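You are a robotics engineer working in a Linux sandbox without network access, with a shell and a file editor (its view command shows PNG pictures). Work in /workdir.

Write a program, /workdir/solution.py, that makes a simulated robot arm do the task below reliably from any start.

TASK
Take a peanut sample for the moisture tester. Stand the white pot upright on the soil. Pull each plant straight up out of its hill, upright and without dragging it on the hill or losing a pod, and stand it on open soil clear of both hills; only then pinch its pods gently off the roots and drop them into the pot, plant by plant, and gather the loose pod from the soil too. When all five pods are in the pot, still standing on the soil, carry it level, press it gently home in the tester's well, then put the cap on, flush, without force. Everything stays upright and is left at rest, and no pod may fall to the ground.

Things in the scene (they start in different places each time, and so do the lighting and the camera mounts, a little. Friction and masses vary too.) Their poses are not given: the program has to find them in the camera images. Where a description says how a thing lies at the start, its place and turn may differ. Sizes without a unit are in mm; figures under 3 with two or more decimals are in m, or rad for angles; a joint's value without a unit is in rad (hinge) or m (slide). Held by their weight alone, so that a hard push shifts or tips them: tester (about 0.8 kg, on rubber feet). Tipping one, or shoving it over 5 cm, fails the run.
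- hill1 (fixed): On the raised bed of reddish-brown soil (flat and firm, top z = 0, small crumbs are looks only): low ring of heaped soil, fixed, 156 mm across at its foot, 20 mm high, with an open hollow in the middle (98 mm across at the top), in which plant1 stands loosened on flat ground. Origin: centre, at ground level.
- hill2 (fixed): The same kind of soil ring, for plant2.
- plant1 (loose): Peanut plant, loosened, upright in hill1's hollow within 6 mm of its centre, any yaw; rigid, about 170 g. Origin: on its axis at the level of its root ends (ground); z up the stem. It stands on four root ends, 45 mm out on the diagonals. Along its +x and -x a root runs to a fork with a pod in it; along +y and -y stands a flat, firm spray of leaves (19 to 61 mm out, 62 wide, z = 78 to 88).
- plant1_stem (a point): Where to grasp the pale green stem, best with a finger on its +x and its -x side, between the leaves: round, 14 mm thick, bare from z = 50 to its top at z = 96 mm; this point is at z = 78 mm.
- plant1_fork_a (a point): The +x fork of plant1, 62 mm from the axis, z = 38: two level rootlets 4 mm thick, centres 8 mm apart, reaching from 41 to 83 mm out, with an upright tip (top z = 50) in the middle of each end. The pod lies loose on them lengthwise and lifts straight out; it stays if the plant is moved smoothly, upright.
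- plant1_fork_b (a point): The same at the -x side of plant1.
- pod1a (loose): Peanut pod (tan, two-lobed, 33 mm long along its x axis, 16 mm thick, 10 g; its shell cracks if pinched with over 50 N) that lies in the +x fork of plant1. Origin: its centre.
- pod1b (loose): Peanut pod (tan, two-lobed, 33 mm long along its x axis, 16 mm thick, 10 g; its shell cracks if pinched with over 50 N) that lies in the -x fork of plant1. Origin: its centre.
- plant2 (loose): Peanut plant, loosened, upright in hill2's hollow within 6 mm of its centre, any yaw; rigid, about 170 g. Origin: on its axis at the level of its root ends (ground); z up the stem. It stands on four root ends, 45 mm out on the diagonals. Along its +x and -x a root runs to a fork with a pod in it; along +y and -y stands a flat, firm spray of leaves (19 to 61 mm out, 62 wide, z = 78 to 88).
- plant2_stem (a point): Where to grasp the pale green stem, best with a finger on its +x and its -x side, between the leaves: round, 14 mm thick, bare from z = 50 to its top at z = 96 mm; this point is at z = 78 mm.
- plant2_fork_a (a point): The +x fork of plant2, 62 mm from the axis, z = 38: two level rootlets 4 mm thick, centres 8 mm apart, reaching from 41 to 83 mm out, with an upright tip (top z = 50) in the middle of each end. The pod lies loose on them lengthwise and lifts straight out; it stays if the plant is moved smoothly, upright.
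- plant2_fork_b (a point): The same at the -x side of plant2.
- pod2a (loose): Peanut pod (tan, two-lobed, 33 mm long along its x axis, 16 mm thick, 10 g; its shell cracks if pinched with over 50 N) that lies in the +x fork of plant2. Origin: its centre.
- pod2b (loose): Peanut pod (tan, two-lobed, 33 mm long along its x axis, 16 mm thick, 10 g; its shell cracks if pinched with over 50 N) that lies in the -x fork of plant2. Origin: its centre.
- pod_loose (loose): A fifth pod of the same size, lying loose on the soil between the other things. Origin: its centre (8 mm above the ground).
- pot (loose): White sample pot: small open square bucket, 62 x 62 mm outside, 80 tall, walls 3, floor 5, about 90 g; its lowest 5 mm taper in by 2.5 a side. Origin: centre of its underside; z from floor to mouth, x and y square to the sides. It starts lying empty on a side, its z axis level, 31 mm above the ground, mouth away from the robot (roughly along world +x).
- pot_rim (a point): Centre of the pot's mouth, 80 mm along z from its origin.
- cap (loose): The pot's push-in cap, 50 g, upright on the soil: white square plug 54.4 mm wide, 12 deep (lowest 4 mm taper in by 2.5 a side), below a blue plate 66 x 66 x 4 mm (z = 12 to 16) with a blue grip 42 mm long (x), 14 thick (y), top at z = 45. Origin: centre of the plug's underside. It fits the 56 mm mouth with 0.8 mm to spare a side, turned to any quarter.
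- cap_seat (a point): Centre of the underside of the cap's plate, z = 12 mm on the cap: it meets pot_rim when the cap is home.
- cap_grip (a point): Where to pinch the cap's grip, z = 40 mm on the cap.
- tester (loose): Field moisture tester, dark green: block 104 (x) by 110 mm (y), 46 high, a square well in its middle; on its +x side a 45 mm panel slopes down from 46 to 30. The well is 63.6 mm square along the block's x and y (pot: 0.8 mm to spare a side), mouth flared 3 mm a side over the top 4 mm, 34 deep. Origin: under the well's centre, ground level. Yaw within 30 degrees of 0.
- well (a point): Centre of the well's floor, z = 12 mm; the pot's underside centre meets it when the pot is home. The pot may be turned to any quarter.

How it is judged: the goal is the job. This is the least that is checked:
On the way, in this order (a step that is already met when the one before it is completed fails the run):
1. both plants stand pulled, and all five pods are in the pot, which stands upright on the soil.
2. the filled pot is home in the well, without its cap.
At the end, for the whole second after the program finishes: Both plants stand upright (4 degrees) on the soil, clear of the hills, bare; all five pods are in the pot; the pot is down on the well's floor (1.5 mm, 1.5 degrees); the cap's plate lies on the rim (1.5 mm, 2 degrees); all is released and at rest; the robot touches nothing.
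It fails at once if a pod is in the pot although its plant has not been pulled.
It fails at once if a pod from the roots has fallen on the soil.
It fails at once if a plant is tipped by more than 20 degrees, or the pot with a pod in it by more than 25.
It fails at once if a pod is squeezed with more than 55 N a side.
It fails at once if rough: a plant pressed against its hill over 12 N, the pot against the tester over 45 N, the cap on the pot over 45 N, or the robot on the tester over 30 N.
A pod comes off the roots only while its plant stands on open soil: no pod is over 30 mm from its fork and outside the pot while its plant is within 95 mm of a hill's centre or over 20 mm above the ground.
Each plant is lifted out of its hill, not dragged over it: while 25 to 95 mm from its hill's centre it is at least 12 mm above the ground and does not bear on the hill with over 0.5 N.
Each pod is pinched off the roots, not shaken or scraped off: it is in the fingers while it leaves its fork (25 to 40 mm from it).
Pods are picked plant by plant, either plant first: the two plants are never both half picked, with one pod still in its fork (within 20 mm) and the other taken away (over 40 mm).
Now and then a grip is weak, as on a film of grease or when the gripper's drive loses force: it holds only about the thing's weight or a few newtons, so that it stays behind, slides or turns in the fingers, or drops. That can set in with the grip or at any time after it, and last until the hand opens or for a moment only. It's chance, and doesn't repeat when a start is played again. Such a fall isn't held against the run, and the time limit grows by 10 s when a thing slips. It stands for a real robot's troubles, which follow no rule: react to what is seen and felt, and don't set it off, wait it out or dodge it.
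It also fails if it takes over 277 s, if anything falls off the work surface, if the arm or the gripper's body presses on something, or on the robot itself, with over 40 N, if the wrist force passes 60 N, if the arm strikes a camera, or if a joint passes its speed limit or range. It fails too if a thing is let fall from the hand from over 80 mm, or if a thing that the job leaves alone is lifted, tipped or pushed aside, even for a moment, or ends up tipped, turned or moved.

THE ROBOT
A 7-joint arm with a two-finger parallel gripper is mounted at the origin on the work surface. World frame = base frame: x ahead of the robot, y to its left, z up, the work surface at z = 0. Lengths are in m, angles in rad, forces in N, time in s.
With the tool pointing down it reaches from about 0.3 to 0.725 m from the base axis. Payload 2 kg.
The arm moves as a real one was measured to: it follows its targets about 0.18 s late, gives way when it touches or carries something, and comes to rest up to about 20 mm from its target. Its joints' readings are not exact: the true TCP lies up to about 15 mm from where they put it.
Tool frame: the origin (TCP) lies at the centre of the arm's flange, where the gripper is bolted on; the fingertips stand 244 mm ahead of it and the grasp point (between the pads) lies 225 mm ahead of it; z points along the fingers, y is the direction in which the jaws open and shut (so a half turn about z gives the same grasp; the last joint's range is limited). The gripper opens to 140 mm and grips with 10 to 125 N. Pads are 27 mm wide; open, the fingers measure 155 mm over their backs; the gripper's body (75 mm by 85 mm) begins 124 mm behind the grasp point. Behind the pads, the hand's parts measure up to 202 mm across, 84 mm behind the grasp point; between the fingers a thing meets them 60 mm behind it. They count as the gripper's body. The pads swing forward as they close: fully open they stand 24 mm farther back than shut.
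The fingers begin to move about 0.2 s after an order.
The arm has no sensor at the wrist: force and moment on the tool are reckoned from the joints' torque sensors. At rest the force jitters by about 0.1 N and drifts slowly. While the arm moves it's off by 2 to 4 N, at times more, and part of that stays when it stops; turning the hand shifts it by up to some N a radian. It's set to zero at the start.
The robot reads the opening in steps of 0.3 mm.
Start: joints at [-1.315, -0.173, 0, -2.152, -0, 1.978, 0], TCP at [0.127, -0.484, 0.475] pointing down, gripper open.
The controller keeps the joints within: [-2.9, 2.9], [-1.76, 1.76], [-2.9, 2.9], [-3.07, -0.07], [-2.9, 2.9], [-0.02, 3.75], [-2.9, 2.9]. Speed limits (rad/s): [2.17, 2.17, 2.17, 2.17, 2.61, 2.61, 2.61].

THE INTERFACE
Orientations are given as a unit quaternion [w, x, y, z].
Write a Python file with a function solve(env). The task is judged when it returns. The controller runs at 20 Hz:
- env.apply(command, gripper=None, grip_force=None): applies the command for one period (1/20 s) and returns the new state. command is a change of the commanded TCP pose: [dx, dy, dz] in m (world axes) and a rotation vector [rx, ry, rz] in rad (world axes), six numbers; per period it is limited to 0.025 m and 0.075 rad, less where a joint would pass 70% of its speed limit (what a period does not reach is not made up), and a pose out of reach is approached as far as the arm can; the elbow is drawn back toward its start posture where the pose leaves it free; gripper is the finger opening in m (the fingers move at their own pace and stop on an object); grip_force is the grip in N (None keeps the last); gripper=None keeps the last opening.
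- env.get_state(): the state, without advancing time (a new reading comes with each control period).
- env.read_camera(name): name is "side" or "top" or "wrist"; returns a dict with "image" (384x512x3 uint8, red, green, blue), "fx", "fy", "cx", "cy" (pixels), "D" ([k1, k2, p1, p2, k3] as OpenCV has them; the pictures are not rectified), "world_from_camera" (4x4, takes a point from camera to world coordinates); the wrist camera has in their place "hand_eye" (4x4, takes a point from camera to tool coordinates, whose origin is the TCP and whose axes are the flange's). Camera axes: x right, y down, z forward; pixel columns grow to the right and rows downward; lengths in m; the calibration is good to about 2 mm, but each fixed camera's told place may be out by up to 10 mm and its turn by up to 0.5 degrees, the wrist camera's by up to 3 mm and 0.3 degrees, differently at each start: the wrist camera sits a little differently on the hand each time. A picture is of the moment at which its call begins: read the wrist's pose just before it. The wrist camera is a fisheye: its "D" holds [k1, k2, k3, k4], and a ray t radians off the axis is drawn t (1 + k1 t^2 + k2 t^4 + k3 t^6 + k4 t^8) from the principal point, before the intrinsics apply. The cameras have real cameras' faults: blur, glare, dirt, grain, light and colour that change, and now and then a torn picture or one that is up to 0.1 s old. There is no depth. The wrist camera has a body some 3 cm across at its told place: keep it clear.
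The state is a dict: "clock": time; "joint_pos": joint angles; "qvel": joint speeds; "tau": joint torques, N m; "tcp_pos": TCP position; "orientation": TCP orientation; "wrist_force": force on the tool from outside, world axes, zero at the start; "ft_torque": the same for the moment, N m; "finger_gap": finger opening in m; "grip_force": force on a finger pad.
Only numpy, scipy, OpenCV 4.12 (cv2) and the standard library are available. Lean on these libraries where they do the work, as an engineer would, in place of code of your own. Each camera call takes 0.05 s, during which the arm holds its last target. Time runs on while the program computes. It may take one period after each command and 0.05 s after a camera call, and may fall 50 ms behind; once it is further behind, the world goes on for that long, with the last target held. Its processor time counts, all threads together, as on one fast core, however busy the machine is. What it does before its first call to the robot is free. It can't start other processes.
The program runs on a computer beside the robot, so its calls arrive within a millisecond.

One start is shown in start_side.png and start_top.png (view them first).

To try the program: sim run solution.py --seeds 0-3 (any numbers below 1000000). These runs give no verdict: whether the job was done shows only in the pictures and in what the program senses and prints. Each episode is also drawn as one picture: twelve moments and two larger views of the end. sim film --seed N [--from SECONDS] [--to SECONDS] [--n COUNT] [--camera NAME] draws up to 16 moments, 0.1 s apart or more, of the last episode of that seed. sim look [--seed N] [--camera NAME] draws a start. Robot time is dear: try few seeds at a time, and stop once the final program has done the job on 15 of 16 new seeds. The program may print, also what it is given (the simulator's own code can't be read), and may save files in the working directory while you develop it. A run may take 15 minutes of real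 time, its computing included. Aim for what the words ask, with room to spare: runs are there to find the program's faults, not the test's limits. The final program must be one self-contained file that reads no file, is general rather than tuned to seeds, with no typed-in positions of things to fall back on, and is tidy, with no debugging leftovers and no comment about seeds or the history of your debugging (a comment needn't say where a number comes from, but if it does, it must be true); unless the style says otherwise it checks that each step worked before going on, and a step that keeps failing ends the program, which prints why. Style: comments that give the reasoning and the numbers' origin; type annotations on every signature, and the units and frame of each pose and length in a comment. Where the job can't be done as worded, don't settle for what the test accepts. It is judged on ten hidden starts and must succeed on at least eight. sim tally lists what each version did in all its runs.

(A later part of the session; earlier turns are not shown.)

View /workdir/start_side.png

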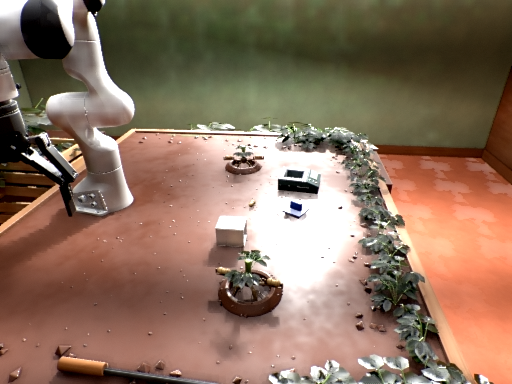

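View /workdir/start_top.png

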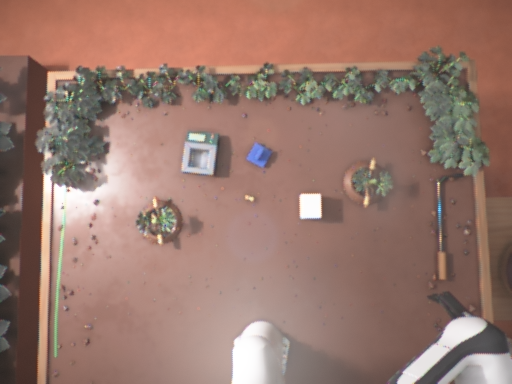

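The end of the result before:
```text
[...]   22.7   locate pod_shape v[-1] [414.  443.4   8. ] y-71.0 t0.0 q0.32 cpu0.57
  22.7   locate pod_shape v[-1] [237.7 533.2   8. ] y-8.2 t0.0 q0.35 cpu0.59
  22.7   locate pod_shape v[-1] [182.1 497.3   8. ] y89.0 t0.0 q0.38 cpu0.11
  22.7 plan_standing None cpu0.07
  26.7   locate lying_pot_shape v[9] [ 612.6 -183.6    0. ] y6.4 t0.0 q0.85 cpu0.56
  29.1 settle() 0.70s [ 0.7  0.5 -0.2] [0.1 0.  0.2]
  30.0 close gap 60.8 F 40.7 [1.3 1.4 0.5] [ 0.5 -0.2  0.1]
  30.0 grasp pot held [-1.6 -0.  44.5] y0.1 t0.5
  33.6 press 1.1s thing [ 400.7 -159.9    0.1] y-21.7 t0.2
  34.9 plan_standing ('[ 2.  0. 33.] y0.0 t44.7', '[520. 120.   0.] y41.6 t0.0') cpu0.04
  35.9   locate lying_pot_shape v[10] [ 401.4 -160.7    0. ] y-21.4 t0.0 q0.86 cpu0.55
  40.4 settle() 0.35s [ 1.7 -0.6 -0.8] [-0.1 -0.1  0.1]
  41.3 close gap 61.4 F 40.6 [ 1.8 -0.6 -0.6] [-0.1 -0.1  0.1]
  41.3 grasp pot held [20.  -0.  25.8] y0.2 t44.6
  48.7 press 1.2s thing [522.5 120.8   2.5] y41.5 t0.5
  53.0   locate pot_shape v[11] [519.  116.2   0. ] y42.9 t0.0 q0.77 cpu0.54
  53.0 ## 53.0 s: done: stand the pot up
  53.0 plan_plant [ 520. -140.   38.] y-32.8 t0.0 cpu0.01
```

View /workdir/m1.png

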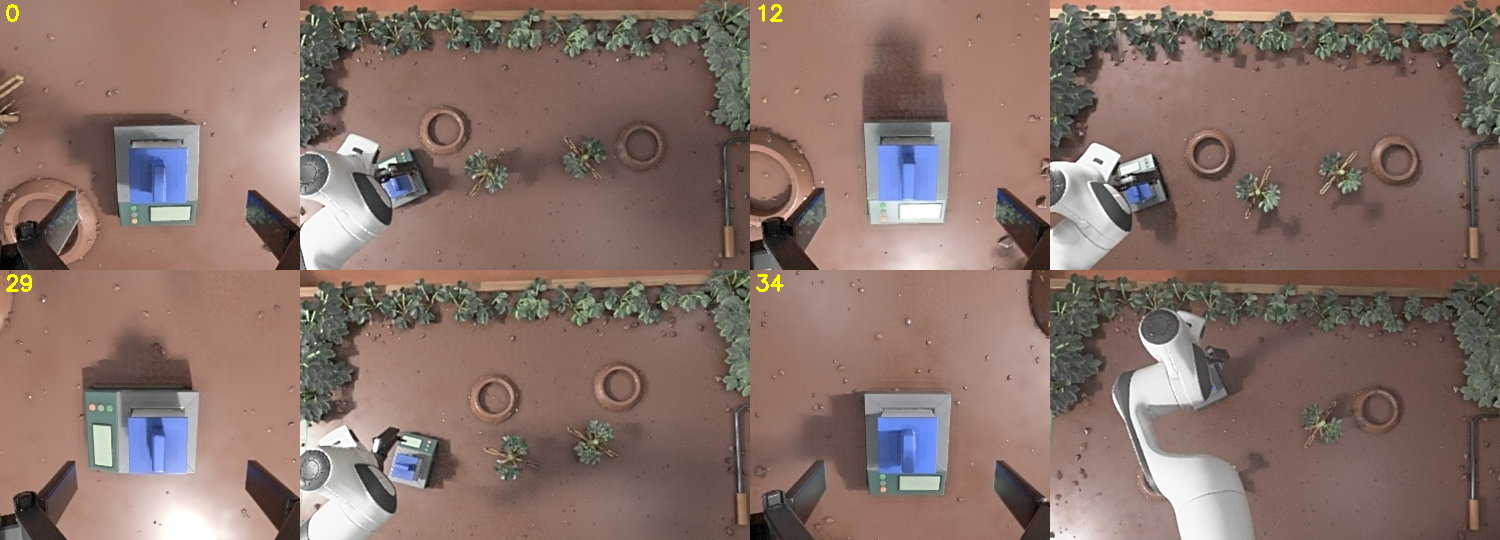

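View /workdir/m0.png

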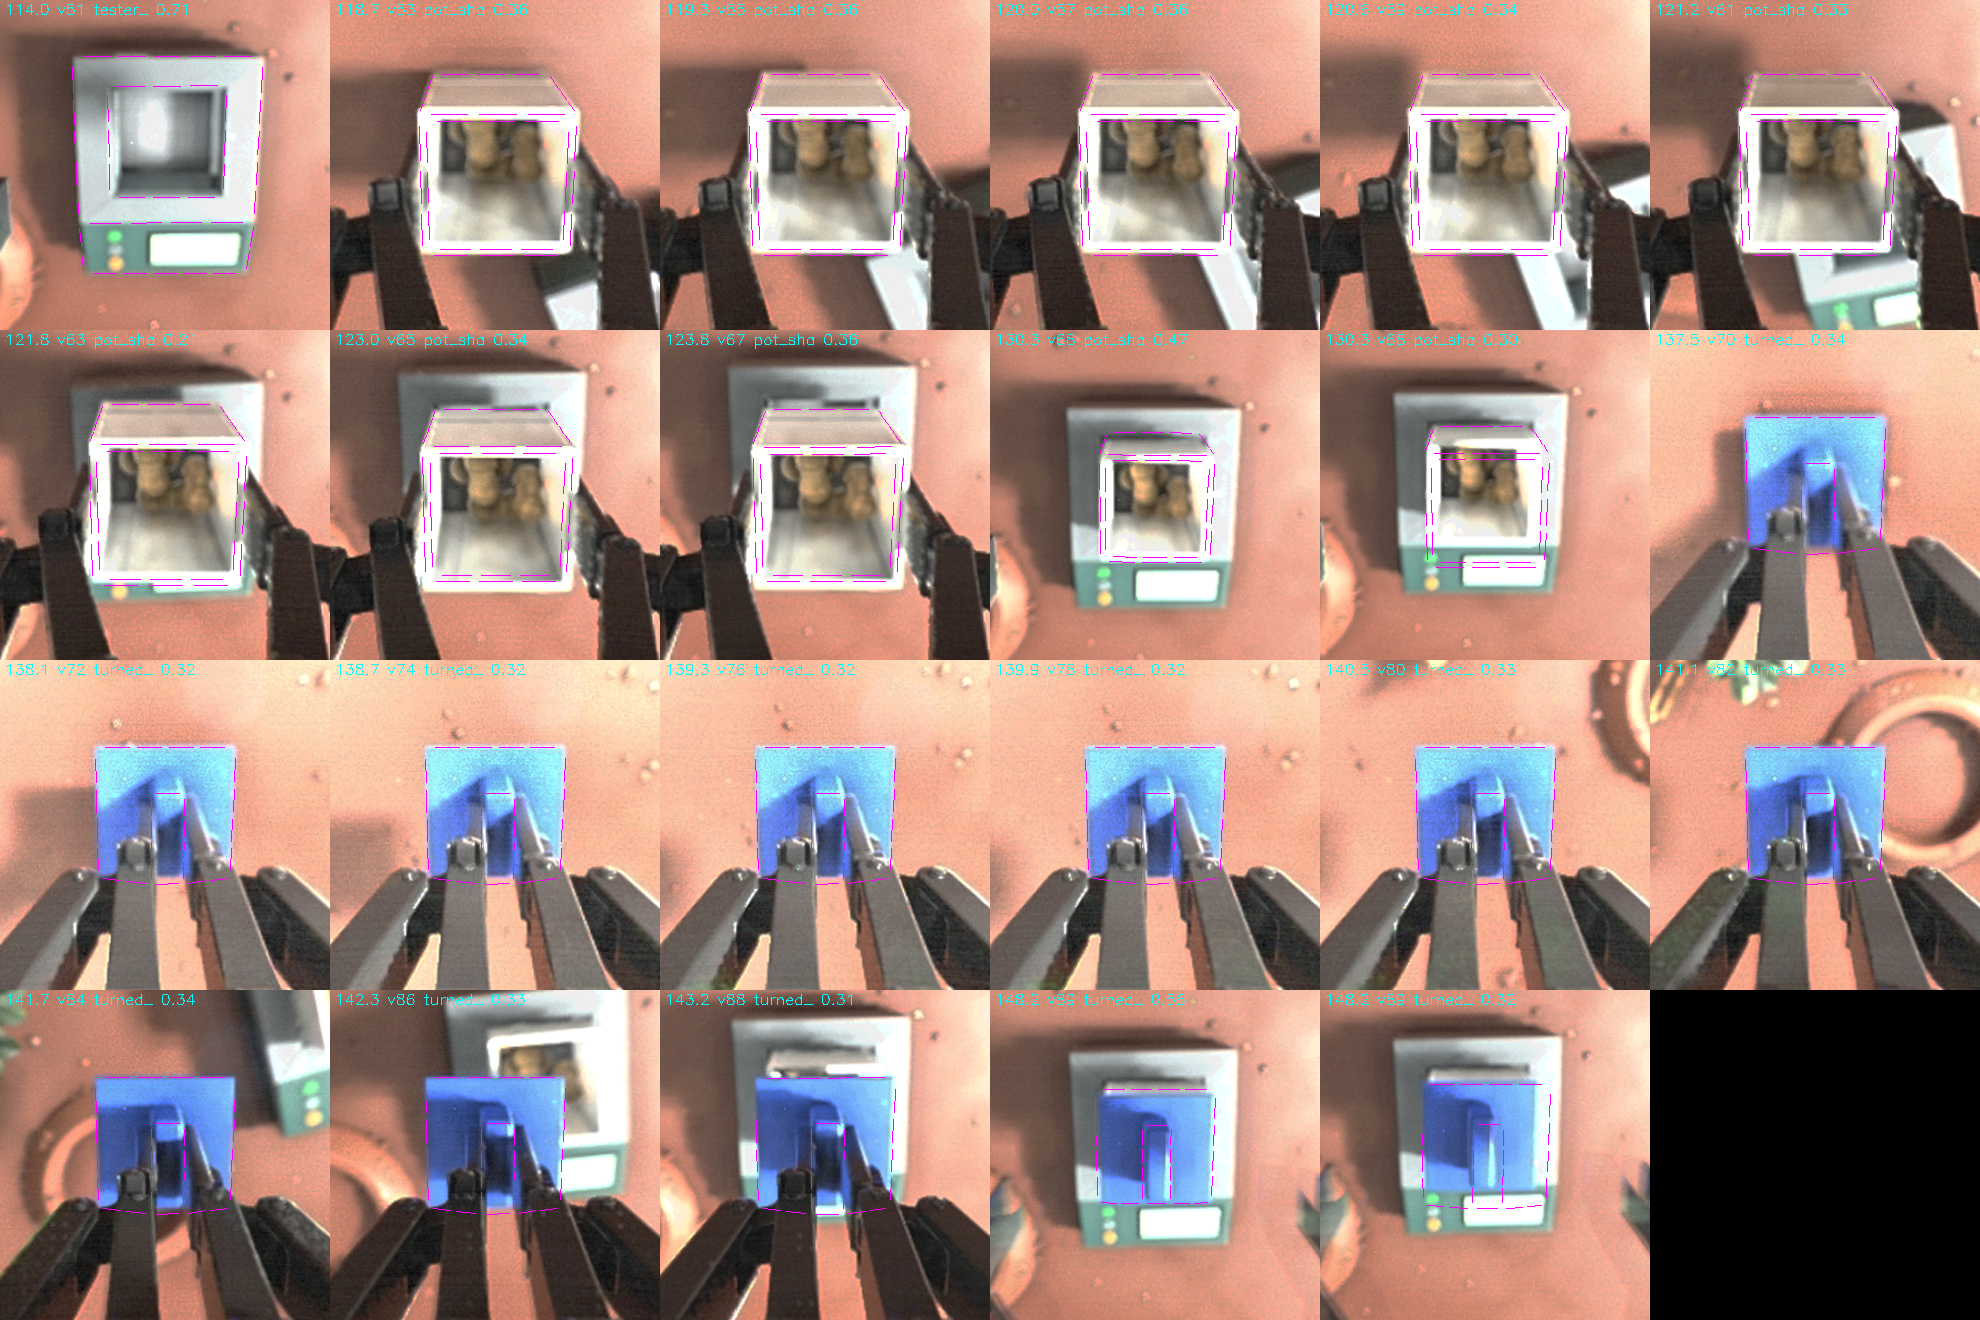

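```bash
cd /workdir; python3 - <<'E'
import sys; sys.path.insert(0,'dev'); from ed import Ed
e=Ed(); rep=e.rep
# shapes
e.between("def plant_shape(","def pads_shape",'''def root_edges(near: float, far: float, y: float, z: float) -> list[Array]:
    """Both sides of a level root, 4.4 mm thick, from x = near to x = far (m, plant frame)."""
    corners = rectangle(abs(far - near) / 2, 0.0022, z) + ((near + far) / 2, y, 0)
    return line(corners[1], corners[2], TAN, 0.01) + line(corners[3], corners[0], TAN, 0.01)


def plant_shape(eye: Array, picked: int = 0) -> Array:
    """The stem's top, two roots (measured in the pictures), and the forks, the first few picked bare."""
    edges = arc(0.096 * Z, 0.007 * X, 0.007 * Y, np.pi, 10, TAN)
    for fork, side in enumerate((1, -1)):
        edges += root_edges(side * 0.018, side * 0.038, 0, 0.039)
        if fork < picked:
            edges += [edge for y in (-0.004, 0.004) for edge in root_edges(side * 0.048, side * 0.076, y, 0.038)]
        else:
            edges += list(pod_shape(eye, FORKS[fork][:3, 3]))
    return np.array(edges)


''')
rep('''def peaks(score''','''def traced(view: View, shape: Shape, place: Array) -> Shape:
    """The edges of a shape that are clear in a view, moved to exactly where they appear in it."""
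    to_camera = inv(view.camera) @ place
    edges, marks = shape(inv(to_camera)[:3, 3]), match(view, shape, place, 3.5)
    metres = -marks.errors(view, place, 0.0) * transform(to_camera, marks.points)[:, 2] / view.matrix[0, 0]
    edges[:, :6] += np.tile(marks.normals * metres[:, None] @ to_camera[:2, :3], 2)
    return lambda eye: edges[marks.weights >= 0.6 * marks.weights.max()]


def peaks(score''')
# blocks
rep('''    # Blocks that stand on the soil and enclose it, in its frame (m): middle x, half x, half y,
    # radius added all round, top.
    blocks: Sequence[tuple[float, float, float, float, float]]''','''    # Blocks that enclose it, in its frame (m): middle x, half x, half y, radius added all round,
    # bottom, top.  One can see under a block, but not reach under it.
    blocks: Sequence[tuple[float, float, float, float, float, float]]''')
rep("for z in (0, top)]) + x * X)\n                for x, hx, hy, r, top in self.blocks]","for z in ends]) + x * X)\n                for x, hx, hy, r, *ends in self.blocks]")
e.between("HILL_BLOCKS =","# Lowest outer points",'''HILL_BLOCKS = ((0, 0, 0, 0.084, 0, 0.02),)  # 6 mm wider, as its plant stands in for its centre
PLANT_BLOCKS = ((0, 0.031, 0.063, 0.002, 0.076, 0.096), (0, 0.077, 0, 0.008, 0.035, 0.056),
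                (0, 0.032, 0.032, 0.002, 0, 0.04))  # leaves, forks, roots
POT_BLOCKS = ((0, 0.031, 0.031, 0, 0, 0.08),)
LYING_POT_BLOCKS = ((0, 0.04, 0.031, 0, 0, 0.062),)
CAP_BLOCKS = ((0, 0.033, 0.033, 0, 0, 0.016), (0, 0.021, 0.007, 0, 0, 0.045))
TESTER_BLOCKS = ((0.0225, 0.0745, 0.055, 0, 0, 0.046),)
POD_BLOCKS = ((0, 0.0085, 0, 0.008, 0, 0.016),)
''')
rep("radius, top in thing.blocks","radius, _, top in thing.blocks")
rep("tuple[Thing, Array] | None = None  # for a pod on the roots: its plant, and its pose in the plant's frame","tuple[Thing, int] | None = None  # for a pod on the roots: its plant, and which of the FORKS")
rep("""        for fork, left in ((0, (1,)), (1, ())):
            pod = Thing("pod", pod_shape, POD_BLOCKS, np.eye(4), fork=(plant, FORKS[fork]))
            self.attempt(f"pick pod {fork + 1} of {plant.name}", partial(self.gather, pod))
            plant.shape = partial(plant_shape, pods=left)
""","""        for fork in (0, 1):
            pod = Thing("pod", pod_shape, POD_BLOCKS, plant.place @ FORKS[fork], fork=(plant, fork))
            self.attempt(f"pick pod {fork + 1} of {plant.name}", partial(self.gather, pod))
            plant.shape = partial(plant_shape, picked=fork + 1)
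""")
rep("TRIES = 4\n","POD_SURE = 0.52  # a pod's outline is so plain that crumbs and roots fit it to 0.45\nTRIES = 4\n")
rep("lost=found.quality < SURE","lost=found.quality < POD_SURE")
# settle
rep("def settle(self, within: float = 0.0008,","def settle(self, within: float = 0.001,")
rep("""        \"\"\"Come to rest within a distance (m) of the goal; give up improving after 1.5 s.\"\"\"
        for tick in range(30):""","""        \"\"\"Come to rest within a distance (m) of the goal; ask less as time passes, and stop at 1.5 s.\"\"\"
        for tick in range(30):""")
rep("            if norm(error[:3]) < within and norm(error[3:]) < 0.005 + 4 * within and norm(moved[:3]) < 0.0005:","            limit = within + 0.0001 * max(0, tick - 10)\n            if norm(error[:3]) < limit and norm(error[3:]) < 0.005 + 4 * limit and norm(moved[:3]) < 0.0005:")
# looking
e.between("    def look_over(","    def measure(",'''    def look_over(self, place: Array, z: float, turn: float = 0.0, aside: float = 0.0) -> View:
        """A view of a world pose from a hand at height z (m), turned (rad) and moved aside (m)."""
        side = bearing(place)
        # Going on past the thing keeps it clear of the fingers in the picture.
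        spot = transform(pose(yaw=side), np.array([norm(place[:2, 3]) + 0.02 + 0.25 * abs(aside), aside, 0]))
        spot *= np.clip(norm(spot), 0.36, 0.64) / norm(spot)
        return self.look_from(down(spot + z * Z, side + turn))

    def look_round(self, place: Array, aside: float = 0.06) -> list[View]:
        """Two views of a world pose from some way (m) to either side of it."""
        return [self.look_over(place, 0.19, aside=way) for way in (-aside, aside)]

''')
e.between("    def find_again(","        # Propped on a hill",'''    def find_again(self, thing: Thing, levels: Sequence[float], reach: float, step: float) -> None:
        """Find a dropped thing within reach (m), in steps (m): level at one of some heights (m), or propped."""
        views = self.look_round(thing.place)
        starts = [start for z in levels for start in turns(upright(thing.place, z), np.pi / 2, 30 * step)]
        level = locate(views, thing.shape, starts, reach, step=step)
''')
rep("reach=0.045 if thing is self.cap else 0.025, step=0.0025 if thing in self.plants else 0.004))","reach=0.045 if thing is self.cap else 0.039, step=0.003 if thing in self.plants else 0.004))")
# load
rep("    place: Array  # the thing's pose in the hand frame\n","    place: Array  # the thing's pose in the hand frame\n    outline: Shape | None = None  # its edges as the camera saw them before it was lifted\n")
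rep("scan([self.view_load(False)], load.thing.shape, load.place, slides, blur=1.5)","scan([self.view_load(False)], load.outline, load.place, slides, blur=1.5)")
rep("scores[:2].max() + 0.08","scores[:2].max() + 0.1")
e.between("    def carry_over(","    def set_down",'''    def carry_over(self, place: Array, speed: float) -> None:
        """Lift the thing in the hand straight up to a world pose's height, then carry it there.

        A slide during the lift is a setback, as the thing can be put back.  Further on there may be
        nowhere to put it, so it is lifted again and carried on, for as long as the fingers have it.
        """
        load = self.load
        load.outline = load.outline or traced(self.view_load(True), load.thing.shape, load.place)
        self.carry(upright(load.thing.place, place[2, 3]), min(speed, 0.1))
        legs = [place]
        for _ in range(2 * TRIES):
            try:
                for leg in legs:
                    self.carry(leg, speed)
                return
            except Slid as slid:
                self.report(str(slid))
                self.arm.halt()
                legs = [upright(self.arm.goal @ load.place, place[2, 3]), place]
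        raise Setback(f"the {load.thing.name} keeps sliding")

''')
rep('''    def others(self''','''    def report(self, news: str) -> None:
        print(f"{self.arm.state['clock']:.1f} s: {news}")

    def others(self''')
e.s=e.s.replace('''print(f"{self.arm.state['clock']:.1f} s: setback: {setback}")''','self.report(f"setback: {setback}")').replace('''print(f"{self.arm.state['clock']:.1f} s: done: {what}")''','self.report(f"done: {what}")').replace('''print(f"{self.arm.state['clock']:.1f} s: the grip on''','self.report(f"the grip on')
# pot
e.between("    def find_pot(","        # End for end",'''    def find_pot(self, levels: Sequence[float], reach: float) -> None:
        """Find the pot within reach (m) of where it was, lying or standing at one of some heights (m)."""
        last = self.pot.place
        near = pose(last[:3, 3] * (1, 1, 0), np.arctan2(-last[0, 1], last[1, 1]))  # its y axis stays level
        views = self.look_round(near)
        starts = [start for z in levels for start in turns(at_height(near, z), np.pi / 4, 0.12)]
        standing = locate(views, pot_shape, starts, reach, step=0.005)
        lying = locate(views, lying_pot_shape, turns(near, np.pi / 2, 0.12), reach, step=0.005)
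''')
rep("""        if self.pot.lost:
            self.find_pot([0.0])""","""        if self.pot.lost:
            self.find_pot([0.0], 0.12)""")
rep("            self.find_pot([0.0])\n","            self.find_pot([0.0], 0.06)\n")
rep("self.find_pot([0.0, WELL_FLOOR, 0.03, TESTER_TOP])","self.find_pot([0.0, WELL_FLOOR, TESTER_TOP - 0.002], 0.05)")
rep("np.pi / 2, 0.07)\n            if self.cap","0.07, 0.005)\n            if self.cap")
# plants and pods
e.between("    def pull(self","    def drop_in_pot",'''    def move_plant(self, plant: Thing, heights: Sequence[float]) -> None:
        place = self.plan_plant(plant, heights)
        self.take(plant, STEM_GRIP)
        self.carry_over(place, 0.11)
        self.set_down()

    def pull(self, plant: Thing) -> None:
        """Stand a plant on open soil.  At 38 mm it clears a hill by 18, and a slip only sets it on its feet."""
        if plant.lost:
            self.find_again(plant, [0.0], 0.04, 0.003)
        if tilt_of(plant.place) > 0 or clearance(plant.place[:3, 3], self.hills) < 0.09:
            self.move_plant(plant, (0.038, 0.062, 0.112))

    def aim_in_fork(self, pod: Thing) -> Array | None:
        """Measure a pod in its fork and return the hand pose for it (its frame); None if it is gone."""
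        plant, fork = pod.fork
        expected = Thing(pod.name, pod.shape, pod.blocks, plant.place @ FORKS[fork])
        local = self.choose(expected, FORK_GRIP, self.others(plant))
        views: list[View] = []

        def fit_plant(latest: Sequence[View]) -> Fit:
            views[:] = latest
            return max((locate(views, partial(plant_shape, picked=picked), turns(plant.place, 0.07), 0.008)
                        for picked in (fork, fork + 1)), key=merit)

        self.measure(plant, self.look_from(at_height(expected.place @ local, TRAVEL)), fit_plant)
        # The fork fixes the pod's line, but leaves it 2.5 mm of play lengthwise.
        along = [plant.place @ pose(X * play) @ FORKS[fork] for play in (-0.0025, 0, 0.0025)]
        found = max((refine(views, pod_shape, start, (0.001, 0.001, 0, 0, 0, 0.01)) for start in along), key=merit)
        if found.quality < (POD_SURE if pod.lost else FAIR):
            # After a slip it may lie askew on the rootlets.
            found = max(found, locate(views, pod_shape, turns(along[1], 0.8, 0.2), 0.012, height=0.003), key=merit)
            if found.quality < SURE:
                return None
        pod.place, pod.lost = found.place, False
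        return local

    def seek(self, pod: Thing) -> bool:
        """Find a pod on the soil: where it fell, under a plant there, then all along the bed.

        False means that it was lost right over the pot and is not round it, so it fell in.
        """
        views = self.look_round(pod.place, 0.15)  # slanted, to see under leaves and forks
        found = find_pod(views, self.others(pod))
        if found.quality < POD_SURE:
            views.append(self.look_over(pod.place, SURVEY, 1.4))
            found = find_pod(views, self.others(pod))
        if found.quality < POD_SURE and apart(pod.place, self.pot.place) < 0.045:
            return False
        for plant in self.plants:
            if found.quality < POD_SURE and apart(pod.place, plant.place) < 0.12:
                self.shift_plant(plant, pod)
                views = self.look_round(pod.place)
                found = find_pod(views, self.others(pod))
        for side in (-0.6, 0.0, 0.6):
            if found.quality < POD_SURE:
                views.append(self.look_over(pose(yaw=side) @ pose(0.54 * X), SURVEY + 0.05))
                found = find_pod(views, self.others(pod))
        if found.quality < POD_SURE:
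            raise Setback(f"the {pod.name} is nowhere on the soil")
        pod.place, pod.lost = found.place, False
        return True

    def gather(self, pod: Thing) -> None:
        """Take a pod from its fork or from the soil and put it in the pot."""
        for plant in self.plants:
            if plant.lost:
                self.find_again(plant, [0.0], 0.04, 0.003)
        if self.pot.lost:
            self.find_pot([0.0], 0.05)
        if pod.fork:
            local = self.aim_in_fork(pod) if apart(pod.place, pod.fork[0].place) < 0.14 else None
            if local is None:
                pod.fork[0].shape = partial(plant_shape, picked=pod.fork[1] + 1)
                pod.fork, pod.lost = None, True
                self.things.append(pod)
            else:
                self.grasp(pod, local, FORK_GRIP)
        if not pod.fork and (not pod.lost or self.seek(pod)):
            self.make_room(pod)
            self.take(pod, SOIL_GRIP)
        if self.load:
            self.arm.move(at_height(self.arm.goal, TRAVEL), 0.12, watch=self.feel)
            self.drop_in_pot()
        self.things = self.others(pod)

    def shift_plant(self, plant: Thing, pod: Thing) -> None:
        """Move a plant well away from a fallen pod; low if it can be, as it is being stripped."""
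        spot = Thing("soil round the pod", None, ((0, 0, 0, 0.04, 0, 0),), pod.place)
        self.things.append(spot)
        try:
            self.move_plant(plant, (0.017, 0.038, 0.062))
        finally:
            self.things.remove(spot)

    def make_room(self, pod: Thing) -> None:
        """Move a plant or the pot aside if a fallen pod lies too close under it for the fingers."""
        hand = pod.place @ self.choose(pod, SOIL_GRIP, self.others(pod))
        for plant in self.plants:
            if min(hand_room(hand, SOIL_GRIP.opening, [plant]), clearance(pod.place[:3, 3], [plant]) - 0.012) < 0:
                self.shift_plant(plant, pod)
        if hand_room(hand, SOIL_GRIP.opening, [self.pot]) < 0:
            self.take(self.pot, POT_GRIP)
            self.carry_over(pose(self.spot_near(self.pot) + 0.025 * Z, yaw_of(self.pot.place)), 0.1)
            self.set_down()

''')
e.between("                    spots = open_soil(0.37)\n                    spots = spots[clearance(spots, self.others(thing)) > 0.065]","                self.set_down(0.025)",'''                    height = 0.112 if thing is self.cap else 0.062
                    self.carry_over(pose(self.spot_near(thing) + height * Z, yaw_of(thing.place)), 0.15)
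''')
rep('''    def empty_hand(''','''    def spot_near(self, thing: Thing) -> Array:
        """The nearest world point (m) on open soil with room for the pot or the cap and the fingers."""
        spots = open_soil(0.37)
        spots = spots[clearance(spots, self.others(thing)) > 0.075]
        return spots[np.argmin(norm(spots - thing.place[:3, 3], axis=1))]

    def empty_hand(''')
rep("            tall = [thing for thing in others if thing.shape is not pod_shape]\n","")
rep("        for height in heights:\n            start = down(plant.place[:3, 3], yaw_of(plant.place))\n","        start = down(plant.place[:3, 3], yaw_of(plant.place))\n        tall = [thing for thing in others if thing.shape is not pod_shape]\n        for height in heights:\n")
rep("    for hill in things:\n        if hill.shape is None:","    for hill in things:\n        if hill.blocks is HILL_BLOCKS:")
# insertion
e.between("        for wiggle in (0.0, 0.02):","    def confirm",'''        for wiggle in (0.0, 0.02):
            self.arm.press((seat @ inv(load.place))[2, 3] - 0.006, force, wiggle)
            self.feel()
            short = load.thing.place[2, 3] - seat[2, 3]
            if short < 0.002:
                break
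        # Caught on a taper it stays 8 mm or more short; less than that is a slide too small to see.
        if short > 0.006:
            raise Setback(f"the {load.thing.name} stuck {short * 1000:.0f} mm short of home")
        load.thing.place = upright(load.thing.place, seat[2, 3])
        self.let_go(load.grip.opening)

''')
e.save()
w=Ed('dev/wrap.py')
w.rep("_name(a[1]),a[2],r[0]))","_name(_J['job'].load.thing.shape),a[2],r[0]))")
w.save()
E
cat > dev/a10.py <<'E'
from show import *
np.set_printoptions(precision=2,suppress=True,linewidth=200)
slides=np.arange(0,0.042,0.002)[:,None]*Z
for s in (0,1,2,12,29,34):
    R=load(s); last=-9; rows=[]; forks=[]
    for t,ids,cams,(n,kw),T,q in R['fits']:
        if ids[0]<0: continue
        v=R['V'][ids[0]]; v.camera=cams[0]
        if v.camera[2,3]<0:
            if t-last>3: T0=T; sh=traced(v,getattr(S,n),T); rows.append([n[:5],len(sh(0)),[]])
            last=t; sc=scan([v],sh,T0,slides,1.5); sc2=scan([v],sh,nudged(T0,-.012*Z),slides,1.5)
            rows[-1][2].append((sc[:2].max(),sc[3:].max()-sc[:2].max(),sc2[3:].max()-sc2[:2].max()))
        elif n=='plant_shape' and kw.get('pods')==(1,):
            a=max(refine([v],pod_shape,T@pose(X*p)@FORKS[0],(.001,.001,0,0,0,.01)).quality for p in(-.0025,0,.0025)); b=locate([v],pod_shape,turns(T@FORKS[0],.8,.2),.012,height=.003).quality
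            c=max(refine([v],pod_shape,T@pose(X*p)@FORKS[1],(.001,.001,0,0,0,.01)).quality for p in(-.0025,0,.0025))
            forks.append('empty %.2f %.2f full %.2f | picked0/1/2 '%(a,b,c)+' '.join('%.2f'%locate([v],partial(plant_shape,picked=k),turns(T,.07),.008).quality for k in (0,1,2)))
    for n,k,r in rows: r=np.array(r); print(s,n,k,'ref %.2f min %.2f falsemargin %.2f true12 %.2f'%(r[0,0],r[:,0].min(),r[:,1].max(),r[:,2].min()))
    print('   ',*forks,sep='\n    ')
E
OMP_NUM_THREADS=1 python3 dev/a10.py
```

```text
0 plant 24 ref 0.89 min 0.83 falsemargin -0.18 true12 0.34
0 plant 20 ref 0.85 min 0.77 falsemargin -0.22 true12 0.33
0 pot_s 14 ref 0.87 min 0.58 falsemargin 0.04 true12 0.09
0 turne 8 ref 0.94 min 0.88 falsemargin -0.01 true12 0.06
   
    empty 0.00 0.36 full 0.62 | picked0/1/2 0.41 0.44 0.38
    empty 0.00 0.16 full 0.84 | picked0/1/2 0.61 0.59 0.46
1 plant 24 ref 0.74 min 0.70 falsemargin -0.21 true12 0.34
1 plant 25 ref 0.74 min 0.67 falsemargin -0.17 true12 0.30
1 pot_s 14 ref 0.82 min 0.51 falsemargin -0.25 true12 0.27
1 turne 8 ref 0.89 min 0.84 falsemargin -0.02 true12 0.07
   
    empty 0.34 0.41 full 0.56 | picked0/1/2 0.49 0.46 0.36
    empty 0.36 0.35 full 0.52 | picked0/1/2 0.47 0.45 0.38
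2 plant 27 ref 0.79 min 0.77 falsemargin -0.24 true12 0.30
2 plant 16 ref 0.84 min 0.76 falsemargin -0.15 true12 0.26
2 pot_s 18 ref 0.91 min 0.62 falsemargin -0.08 true12 0.30
2 turne 8 ref 0.89 min 0.85 falsemargin -0.01 true12 0.12
   
    empty 0.00 0.40 full 0.59 | picked0/1/2 0.34 0.38 0.33
    empty 0.13 0.14 full 0.62 | picked0/1/2 0.32 0.39 0.29
12 plant 29 ref 0.78 min 0.73 falsemargin -0.25 true12 0.37
12 plant 22 ref 0.79 min 0.68 falsemargin -0.23 true12 0.31
12 pot_s 14 ref 0.86 min 0.48 falsemargin -0.08 true12 0.33
12 turne 8 ref 0.90 min 0.85 falsemargin -0.01 true12 0.06
   
    empty 0.16 0.30 full 0.75 | picked0/1/2 0.46 0.48 0.31
    empty 0.18 0.30 full 0.56 | picked0/1/2 0.42 0.43 0.38
29 plant 24 ref 0.88 min 0.80 falsemargin -0.09 true12 0.24
29 plant 22 ref 0.88 min 0.76 falsemargin -0.02 true12 0.18
29 pot_s 16 ref 0.87 min 0.75 falsemargin -0.09 true12 0.34
29 turne 8 ref 0.92 min 0.86 falsemargin -0.01 true12 0.04
   
    empty 0.00 0.38 full 0.67 | picked0/1/2 0.45 0.45 0.34
    empty 0.10 0.31 full 0.72 | picked0/1/2 0.57 0.57 0.43
34 plant 25 ref 0.80 min 0.74 falsemargin -0.19 true12 0.31
34 plant 23 ref 0.81 min 0.72 falsemargin -0.29 true12 0.30
34 pot_s 16 ref 0.84 min 0.78 falsemargin -0.06 true12 0.31
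34 turne 8 ref 0.94 min 0.92 falsemargin -0.00 true12 0.06
   
    empty 0.01 0.33 full 0.81 | picked0/1/2 0.39 0.40 0.35
    empty 0.18 0.44 full 0.60 | picked0/1/2 0.48 0.46 0.34
```

```bash
cd /workdir; python3 - <<'E'
import sys; sys.path.insert(0,'dev'); from ed import Ed
e=Ed(); rep=e.rep
rep('''def clarity(size: Array) -> Array:
    """A contrast squashed to 0..1, so that many faint edges outvote a few strong ones."""
    return size / (size + 2.0)''','''def clarity(size: Array, half: float = 2.0) -> Array:
    """A contrast squashed to 0..1 (0.5 at half), so that many faint edges outvote a few strong ones."""
    return size / (size + half)''')
rep("shifts: Array, blur: float = 2.0) -> Array:","shifts: Array, blur: float, half: float = 2.0) -> Array:")
rep("normals, blur), colours)).mean(1)","normals, blur), colours), half).mean(1)")
e.between("        if found.quality < (POD_SURE if pod.lost else FAIR):","        pod.place, pod.lost = found.place, False\n        return local",'''        if found.quality < (SURE if pod.lost else FAIR):
            # After a slip it may lie askew on the rootlets.
            found = locate(views, pod_shape, turns(along[1], 0.8, 0.2), 0.012, height=0.003)
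            if found.quality < SURE:
                return None
''')
e.between("        if pod.fork:\n            local","        if not pod.fork and",'''        if pod.fork and not self.pinch_in_fork(pod):
            plant, fork = pod.fork
            plant.shape = partial(plant_shape, picked=fork + 1)
            pod.fork, pod.lost = None, True
            self.things.append(pod)
''')
rep('''    def seek(self''','''    def pinch_in_fork(self, pod: Thing) -> bool:
        """Grasp a pod in its fork; False if it is seen or felt to be gone."""
        local = self.aim_in_fork(pod) if apart(pod.place, pod.fork[0].place) < 0.14 else None
        if local is None:
            return False
        try:
            self.grasp(pod, local, FORK_GRIP)
        except Setback:
            if self.arm.gap > FORK_GRIP.gap:
                raise
            self.let_go(FORK_GRIP.opening)
        return self.load is not None

    def seek(self''')
e.save()
E
sed -i 's/slides,1.5)/slides,B,H)/g; s/sc\[3:\].max()-sc\[:2\].max()/sc[3:].max()\/sc[:2].max()/; s/sc2\[3:\].max()-sc2\[:2\].max()/sc2[3:].max()\/sc2[:2].max()/; s/^slides=/B,H=map(float,sys.argv[1:3]);slides=/; /^    print(.   .,/d; s/elif n==/elif 0 and n==/' dev/a10.py; for p in "1 10" "1 30" "1.3 30"; do OMP_NUM_THREADS=1 python3 dev/a10.py $p | awk '{print $1,$2,$5,$7,$9,$11}' > /tmp/o_${p// /_}; done; paste /tmp/o_1_10 /tmp/o_1_30 /tmp/o_1.3_30
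```

```text
0 plant 0.65 0.56 0.58 2.61	0 plant 0.39 0.32 0.47 3.22	0 plant 0.39 0.33 0.53 2.97
0 plant 0.59 0.48 0.50 2.17	0 plant 0.36 0.26 0.42 2.57	0 plant 0.36 0.27 0.47 2.39
0 pot_s 0.59 0.43 0.90 1.31	0 pot_s 0.35 0.28 0.79 1.43	0 pot_s 0.36 0.28 0.86 1.40
0 turne 0.74 0.56 0.91 1.30	0 turne 0.49 0.30 0.86 1.38	0 turne 0.49 0.32 0.88 1.35
1 plant 0.37 0.34 0.48 2.70	1 plant 0.17 0.15 0.41 2.97	1 plant 0.18 0.16 0.44 2.75
1 plant 0.37 0.34 0.56 2.33	1 plant 0.17 0.16 0.49 2.59	1 plant 0.18 0.16 0.51 2.41
1 pot_s 0.51 0.32 0.53 2.15	1 pot_s 0.29 0.20 0.43 2.45	1 pot_s 0.30 0.20 0.46 2.39
1 turne 0.60 0.46 1.01 1.26	1 turne 0.33 0.24 0.98 1.33	1 turne 0.35 0.27 0.94 1.35
2 plant 0.44 0.43 0.43 2.47	2 plant 0.23 0.22 0.33 3.03	2 plant 0.23 0.23 0.36 2.70
2 plant 0.56 0.45 0.54 2.31	2 plant 0.33 0.25 0.47 2.86	2 plant 0.33 0.26 0.52 2.62
2 pot_s 0.67 0.43 0.69 1.80	2 pot_s 0.41 0.26 0.60 1.93	2 pot_s 0.42 0.27 0.64 1.86
2 turne 0.61 0.52 0.96 1.73	2 turne 0.35 0.27 0.94 2.04	2 turne 0.36 0.29 0.95 1.85
12 plant 0.43 0.36 0.41 3.11	12 plant 0.21 0.16 0.33 3.74	12 plant 0.22 0.17 0.36 3.35
12 plant 0.45 0.32 0.47 2.77	12 plant 0.24 0.14 0.40 3.20	12 plant 0.25 0.15 0.41 2.93
12 pot_s 0.59 0.38 0.59 2.38	12 pot_s 0.37 0.27 0.46 3.00	12 pot_s 0.38 0.27 0.50 2.79
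12 turne 0.62 0.49 0.97 1.32	12 turne 0.36 0.26 0.95 1.50	12 turne 0.38 0.28 0.94 1.44
29 plant 0.60 0.50 0.75 1.92	29 plant 0.35 0.28 0.68 2.26	29 plant 0.36 0.29 0.70 2.18
29 plant 0.59 0.42 0.84 1.64	29 plant 0.34 0.22 0.75 1.84	29 plant 0.36 0.24 0.77 1.76
29 pot_s 0.61 0.50 0.67 2.22	29 pot_s 0.38 0.31 0.53 2.70	29 pot_s 0.38 0.32 0.58 2.61
29 turne 0.69 0.51 0.94 1.15	29 turne 0.43 0.26 0.89 1.20	29 turne 0.44 0.29 0.91 1.20
34 plant 0.43 0.39 0.61 2.28	34 plant 0.21 0.19 0.54 2.49	34 plant 0.22 0.20 0.56 2.33
34 plant 0.48 0.37 0.39 2.03	34 plant 0.26 0.18 0.31 2.20	34 plant 0.27 0.19 0.34 2.16
34 pot_s 0.55 0.49 0.70 1.98	34 pot_s 0.32 0.28 0.57 2.26	34 pot_s 0.33 0.29 0.63 2.18
34 turne 0.73 0.65 1.02 1.34	34 turne 0.47 0.38 1.04 1.51	34 turne 0.49 0.41 1.00 1.43
```

```bash
cd /workdir; python3 - <<'E'
import sys; sys.path.insert(0,'dev'); from ed import Ed
e=Ed(); rep=e.rep
e.between("        A slide must fit clearly better","    def carry(self",'''        In recorded pictures the best slide scored at most 1.05 times no slide when the thing was held
        fast, and 1.2 times or more when it was 12 mm lower.  A second picture rules out a torn one.
        """
        load = self.load
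        slides = np.arange(0, 0.042, 0.002)[:, None] * Z
        for _ in range(2):
            scores = scan([self.view_load(False)], load.outline, load.place, slides, blur=1.0, half=20.0)
            best = int(scores.argmax())
            if best < 3 or scores[best] < 1.2 * scores[:2].max():
                return
        load.place = nudged(load.place, slides[best])
        raise Slid(f"the {load.thing.name} slid {slides[best, 2] * 1000:.0f} mm in the fingers")

''')
e.between("def root_edges(","def plant_shape",'''def root_edges(side: int, near: float, far: float, half_width: float, z: float) -> list[Array]:
    """Both sides of a level root along a plant's +x or -x, from near to far off its axis (m)."""
    corners = rectangle((far - near) / 2, half_width, z) + side * (near + far) / 2 * X
    return line(corners[1], corners[2], TAN, 0.012) + line(corners[3], corners[0], TAN, 0.012)


''')
rep("root_edges(side * 0.018, side * 0.038, 0, 0.039)","root_edges(side, 0.018, 0.038, 0.0022, 0.039)")
rep("[edge for y in (-0.004, 0.004) for edge in root_edges(side * 0.048, side * 0.076, y, 0.038)]","root_edges(side, 0.048, 0.076, 0.006, 0.038)")
e.between("    def measure(","    @staticmethod",'''    def measure(self, thing: Thing, view: View, shapes: Sequence[Shape], turn: float = 0.07, reach: float = 0.01,
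                **options: float) -> list[View]:
        """Update a thing's pose, within a turn (rad) and reach (m), and return the views used.

        If the fit is poor, search wider; then look from other sides, as glare moves with the camera.
        """
        def fit(some: Sequence[View], turn: float, reach: float) -> Fit:
            return max((locate(some, shape, turns(thing.place, turn), reach, **options) for shape in shapes), key=merit)

        views, wider = [view], (max(turn, 0.5), max(reach, 0.02))
        found = fit(views, turn, reach)
        if found.quality < SURE and wider != (turn, reach):
            found = max(found, fit(views, *wider), key=merit)
        for side in (1.4, -1.4):
            if found.quality < SURE:
                views.append(self.look_over(thing.place, 0.15, side))
                found = max(found, fit(views[-1:], *wider), fit(views, *wider), key=merit)
        self.accept(thing, found)
        return views

''')
e.between("        self.measure(thing, view, partial(locate","    def find_again","        self.measure(thing, view, [thing.shape], height=0.001 * propped, lean=0.03 * propped)\n\n")
e.between("            start = nudged(thing.place, shift)","            if thing is self.cap:\n                shift",'''            start = thing.place = nudged(thing.place, shift)
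            self.measure(thing, own[thing], [thing.shape], {self.tester: 0.2, self.pot: 1.1}.get(thing, np.pi / 2),
                         0.045 if thing is self.cap else 0.039, height=0.008,
                         step=0.003 if thing in self.plants else 0.004)
''')
e.between("        views: list[View] = []","        # The fork fixes",'''        views = self.measure(plant, self.look_from(at_height(expected.place @ local, TRAVEL)),
                             [partial(plant_shape, picked=picked) for picked in (fork, fork + 1)])
''')
e.save()
E
cat > dev/go.sh <<'E'
#!/bin/bash
# usage: go.sh seeds [rules]
cd /workdir; n=${1//[,-]/_}; cat solution.py dev/wrap.py > dev/cur_$n.py
if [ -n "$2" ]; then echo "RULES=$2" >> dev/cur_$n.py; cat dev/inject.py >> dev/cur_$n.py; fi
sim run dev/cur_$n.py --seeds $1 > data/last_$n.txt 2>&1
awk '/^seed [0-9]+:/{s=$2; sub(":","",s)} /REC/{system("mv data/r_"$2".txt data/s"s".txt; mv data/r_"$2".pkl data/s"s".pkl")}' data/last_$n.txt
grep -v REC data/last_$n.txt; rm dev/cur_$n.py
E
cat > dev/inject.py <<'E'
# rule: (grasp kind, its number, seconds after the grasp, ticks of opening)
class INJECT:
    def __init__(s,e): s.e=e; s.cur=None; s.n={}; s.left=0; s.get_state=e.get_state; s.read_camera=e.read_camera
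    def apply(s,c,gripper=None,grip_force=None):
        L=_J['job'].load if 'job' in _J else None
        if L is not None and L is not s.cur:
            s.cur=L; k={id(STEM_GRIP):'plant',id(POT_GRIP):'pot',id(LYING_GRIP):'lying',id(CAP_GRIP):'cap'}.get(id(L.grip),'pod'); s.n[k]=s.n.get(k,0)+1; s.key=(k,s.n[k]); s.t=_clk(); s.fired=False
        if L is not None and not s.fired:
            for k,n,d,ticks in RULES:
                if (k,n)==s.key and _clk()>s.t+d: s.fired=True; s.left=ticks; s.g=L.grip.gap+.007; print('INJECT %s %.1f'%(k,_clk()))
        if s.left>0: s.left-=1; gripper=s.g
        return s.e.apply(c,gripper=gripper,grip_force=grip_force)
E
(dev/go.sh 3 "[('lying',1,2.0,8),('pod',1,0.25,6)]" > /tmp/a3 &
dev/go.sh 4 "[('plant',1,2.1,8),('cap',1,2.2,8)]" > /tmp/a4 &
dev/go.sh 5 "[('pod',2,1.3,6),('plant',2,2.0,1),('pot',1,0.7,8)]" > /tmp/a5 & wait); cat /tmp/a[345]
```

```text
seed 3: ran (138.53 s, 9.63 s of it while the program computed)
  peaks (forces smoothed over 0.04 s; joint_speed as a share of its limit): {'wrist_N': 6.76, 'joint_speed': 0.51}
  printed:
    INJECT lying 24.4
    25.1 s: setback: the pot slipped out of the fingers
    30.5 s: done: stand the pot up
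    45.2 s: done: pull plant 2
    INJECT pod 50.7
    51.3 s: setback: the pod slipped out of the fingers
    71.0 s: done: pick pod 1 of plant 2
    80.3 s: done: pick pod 2 of plant 2
    89.1 s: done: gather the loose pod
    94.2 s: the grip on the plant 1 is weak; taking hold again
    103.6 s: done: pull plant 1
    113.5 s: done: pick pod 1 of plant 1
    123.3 s: done: pick pod 2 of plant 1
    131.6 s: setback: the pot is not to be seen where it should be
    Stopped: the filled pot has fallen over
    wall 596 {'cam': 102, 'ncam': 127, 'app': 435}
seed 3 drawn, picture: /workdir/pics/film_19_3.png
1 run
seed 4: ran (169.08 s, 11.13 s of it while the program computed)
  peaks (forces smoothed over 0.04 s; joint_speed as a share of its limit): {'wrist_N': 16.78, 'joint_speed': 0.61}
  printed:
    22.8 s: the grip on the pot is weak; taking hold again
    38.5 s: done: stand the pot up
    INJECT plant 47.4
    47.9 s: the plant 2 slid 8 mm in the fingers
    53.9 s: done: pull plant 2
    64.4 s: done: pick pod 1 of plant 2
    75.8 s: done: pick pod 2 of plant 2
    86.2 s: done: gather the loose pod
    100.1 s: done: pull plant 1
    109.8 s: done: pick pod 1 of plant 1
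    120.0 s: done: pick pod 2 of plant 1
    137.1 s: done: put the pot in the tester
    INJECT cap 145.6
    146.7 s: setback: the cap slipped out of the fingers
    167.6 s: done: put the cap on
    wall 793 {'cam': 150, 'ncam': 180, 'app': 571}
seed 4 drawn, picture: /workdir/pics/film_17_4.png
1 run
seed 5: ran (169.46 s, 11.26 s of it while the program computed)
  peaks (forces smoothed over 0.04 s; joint_speed as a share of its limit): {'wrist_N': 12.27, 'joint_speed': 0.54}
  printed:
    33.6 s: done: stand the pot up
    48.3 s: done: pull plant 2
    58.4 s: done: pick pod 1 of plant 2
    INJECT pod 64.8
    65.4 s: setback: the pod slipped out of the fingers
    75.5 s: the grip on the pod is weak; taking hold again
    81.5 s: done: pick pod 2 of plant 2
    90.8 s: done: gather the loose pod
    INJECT plant 99.2
    99.8 s: the plant 1 slid 20 mm in the fingers
    106.3 s: done: pull plant 1
    115.9 s: done: pick pod 1 of plant 1
    125.0 s: done: pick pod 2 of plant 1
    INJECT pot 132.6
    133.7 s: setback: the pot slipped out of the fingers
    154.2 s: done: put the pot in the tester
    167.9 s: done: put the cap on
    wall 781 {'cam': 156, 'ncam': 183, 'app': 541}
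seed 5 drawn, picture: /workdir/pics/film_18_5.png
1 run
```

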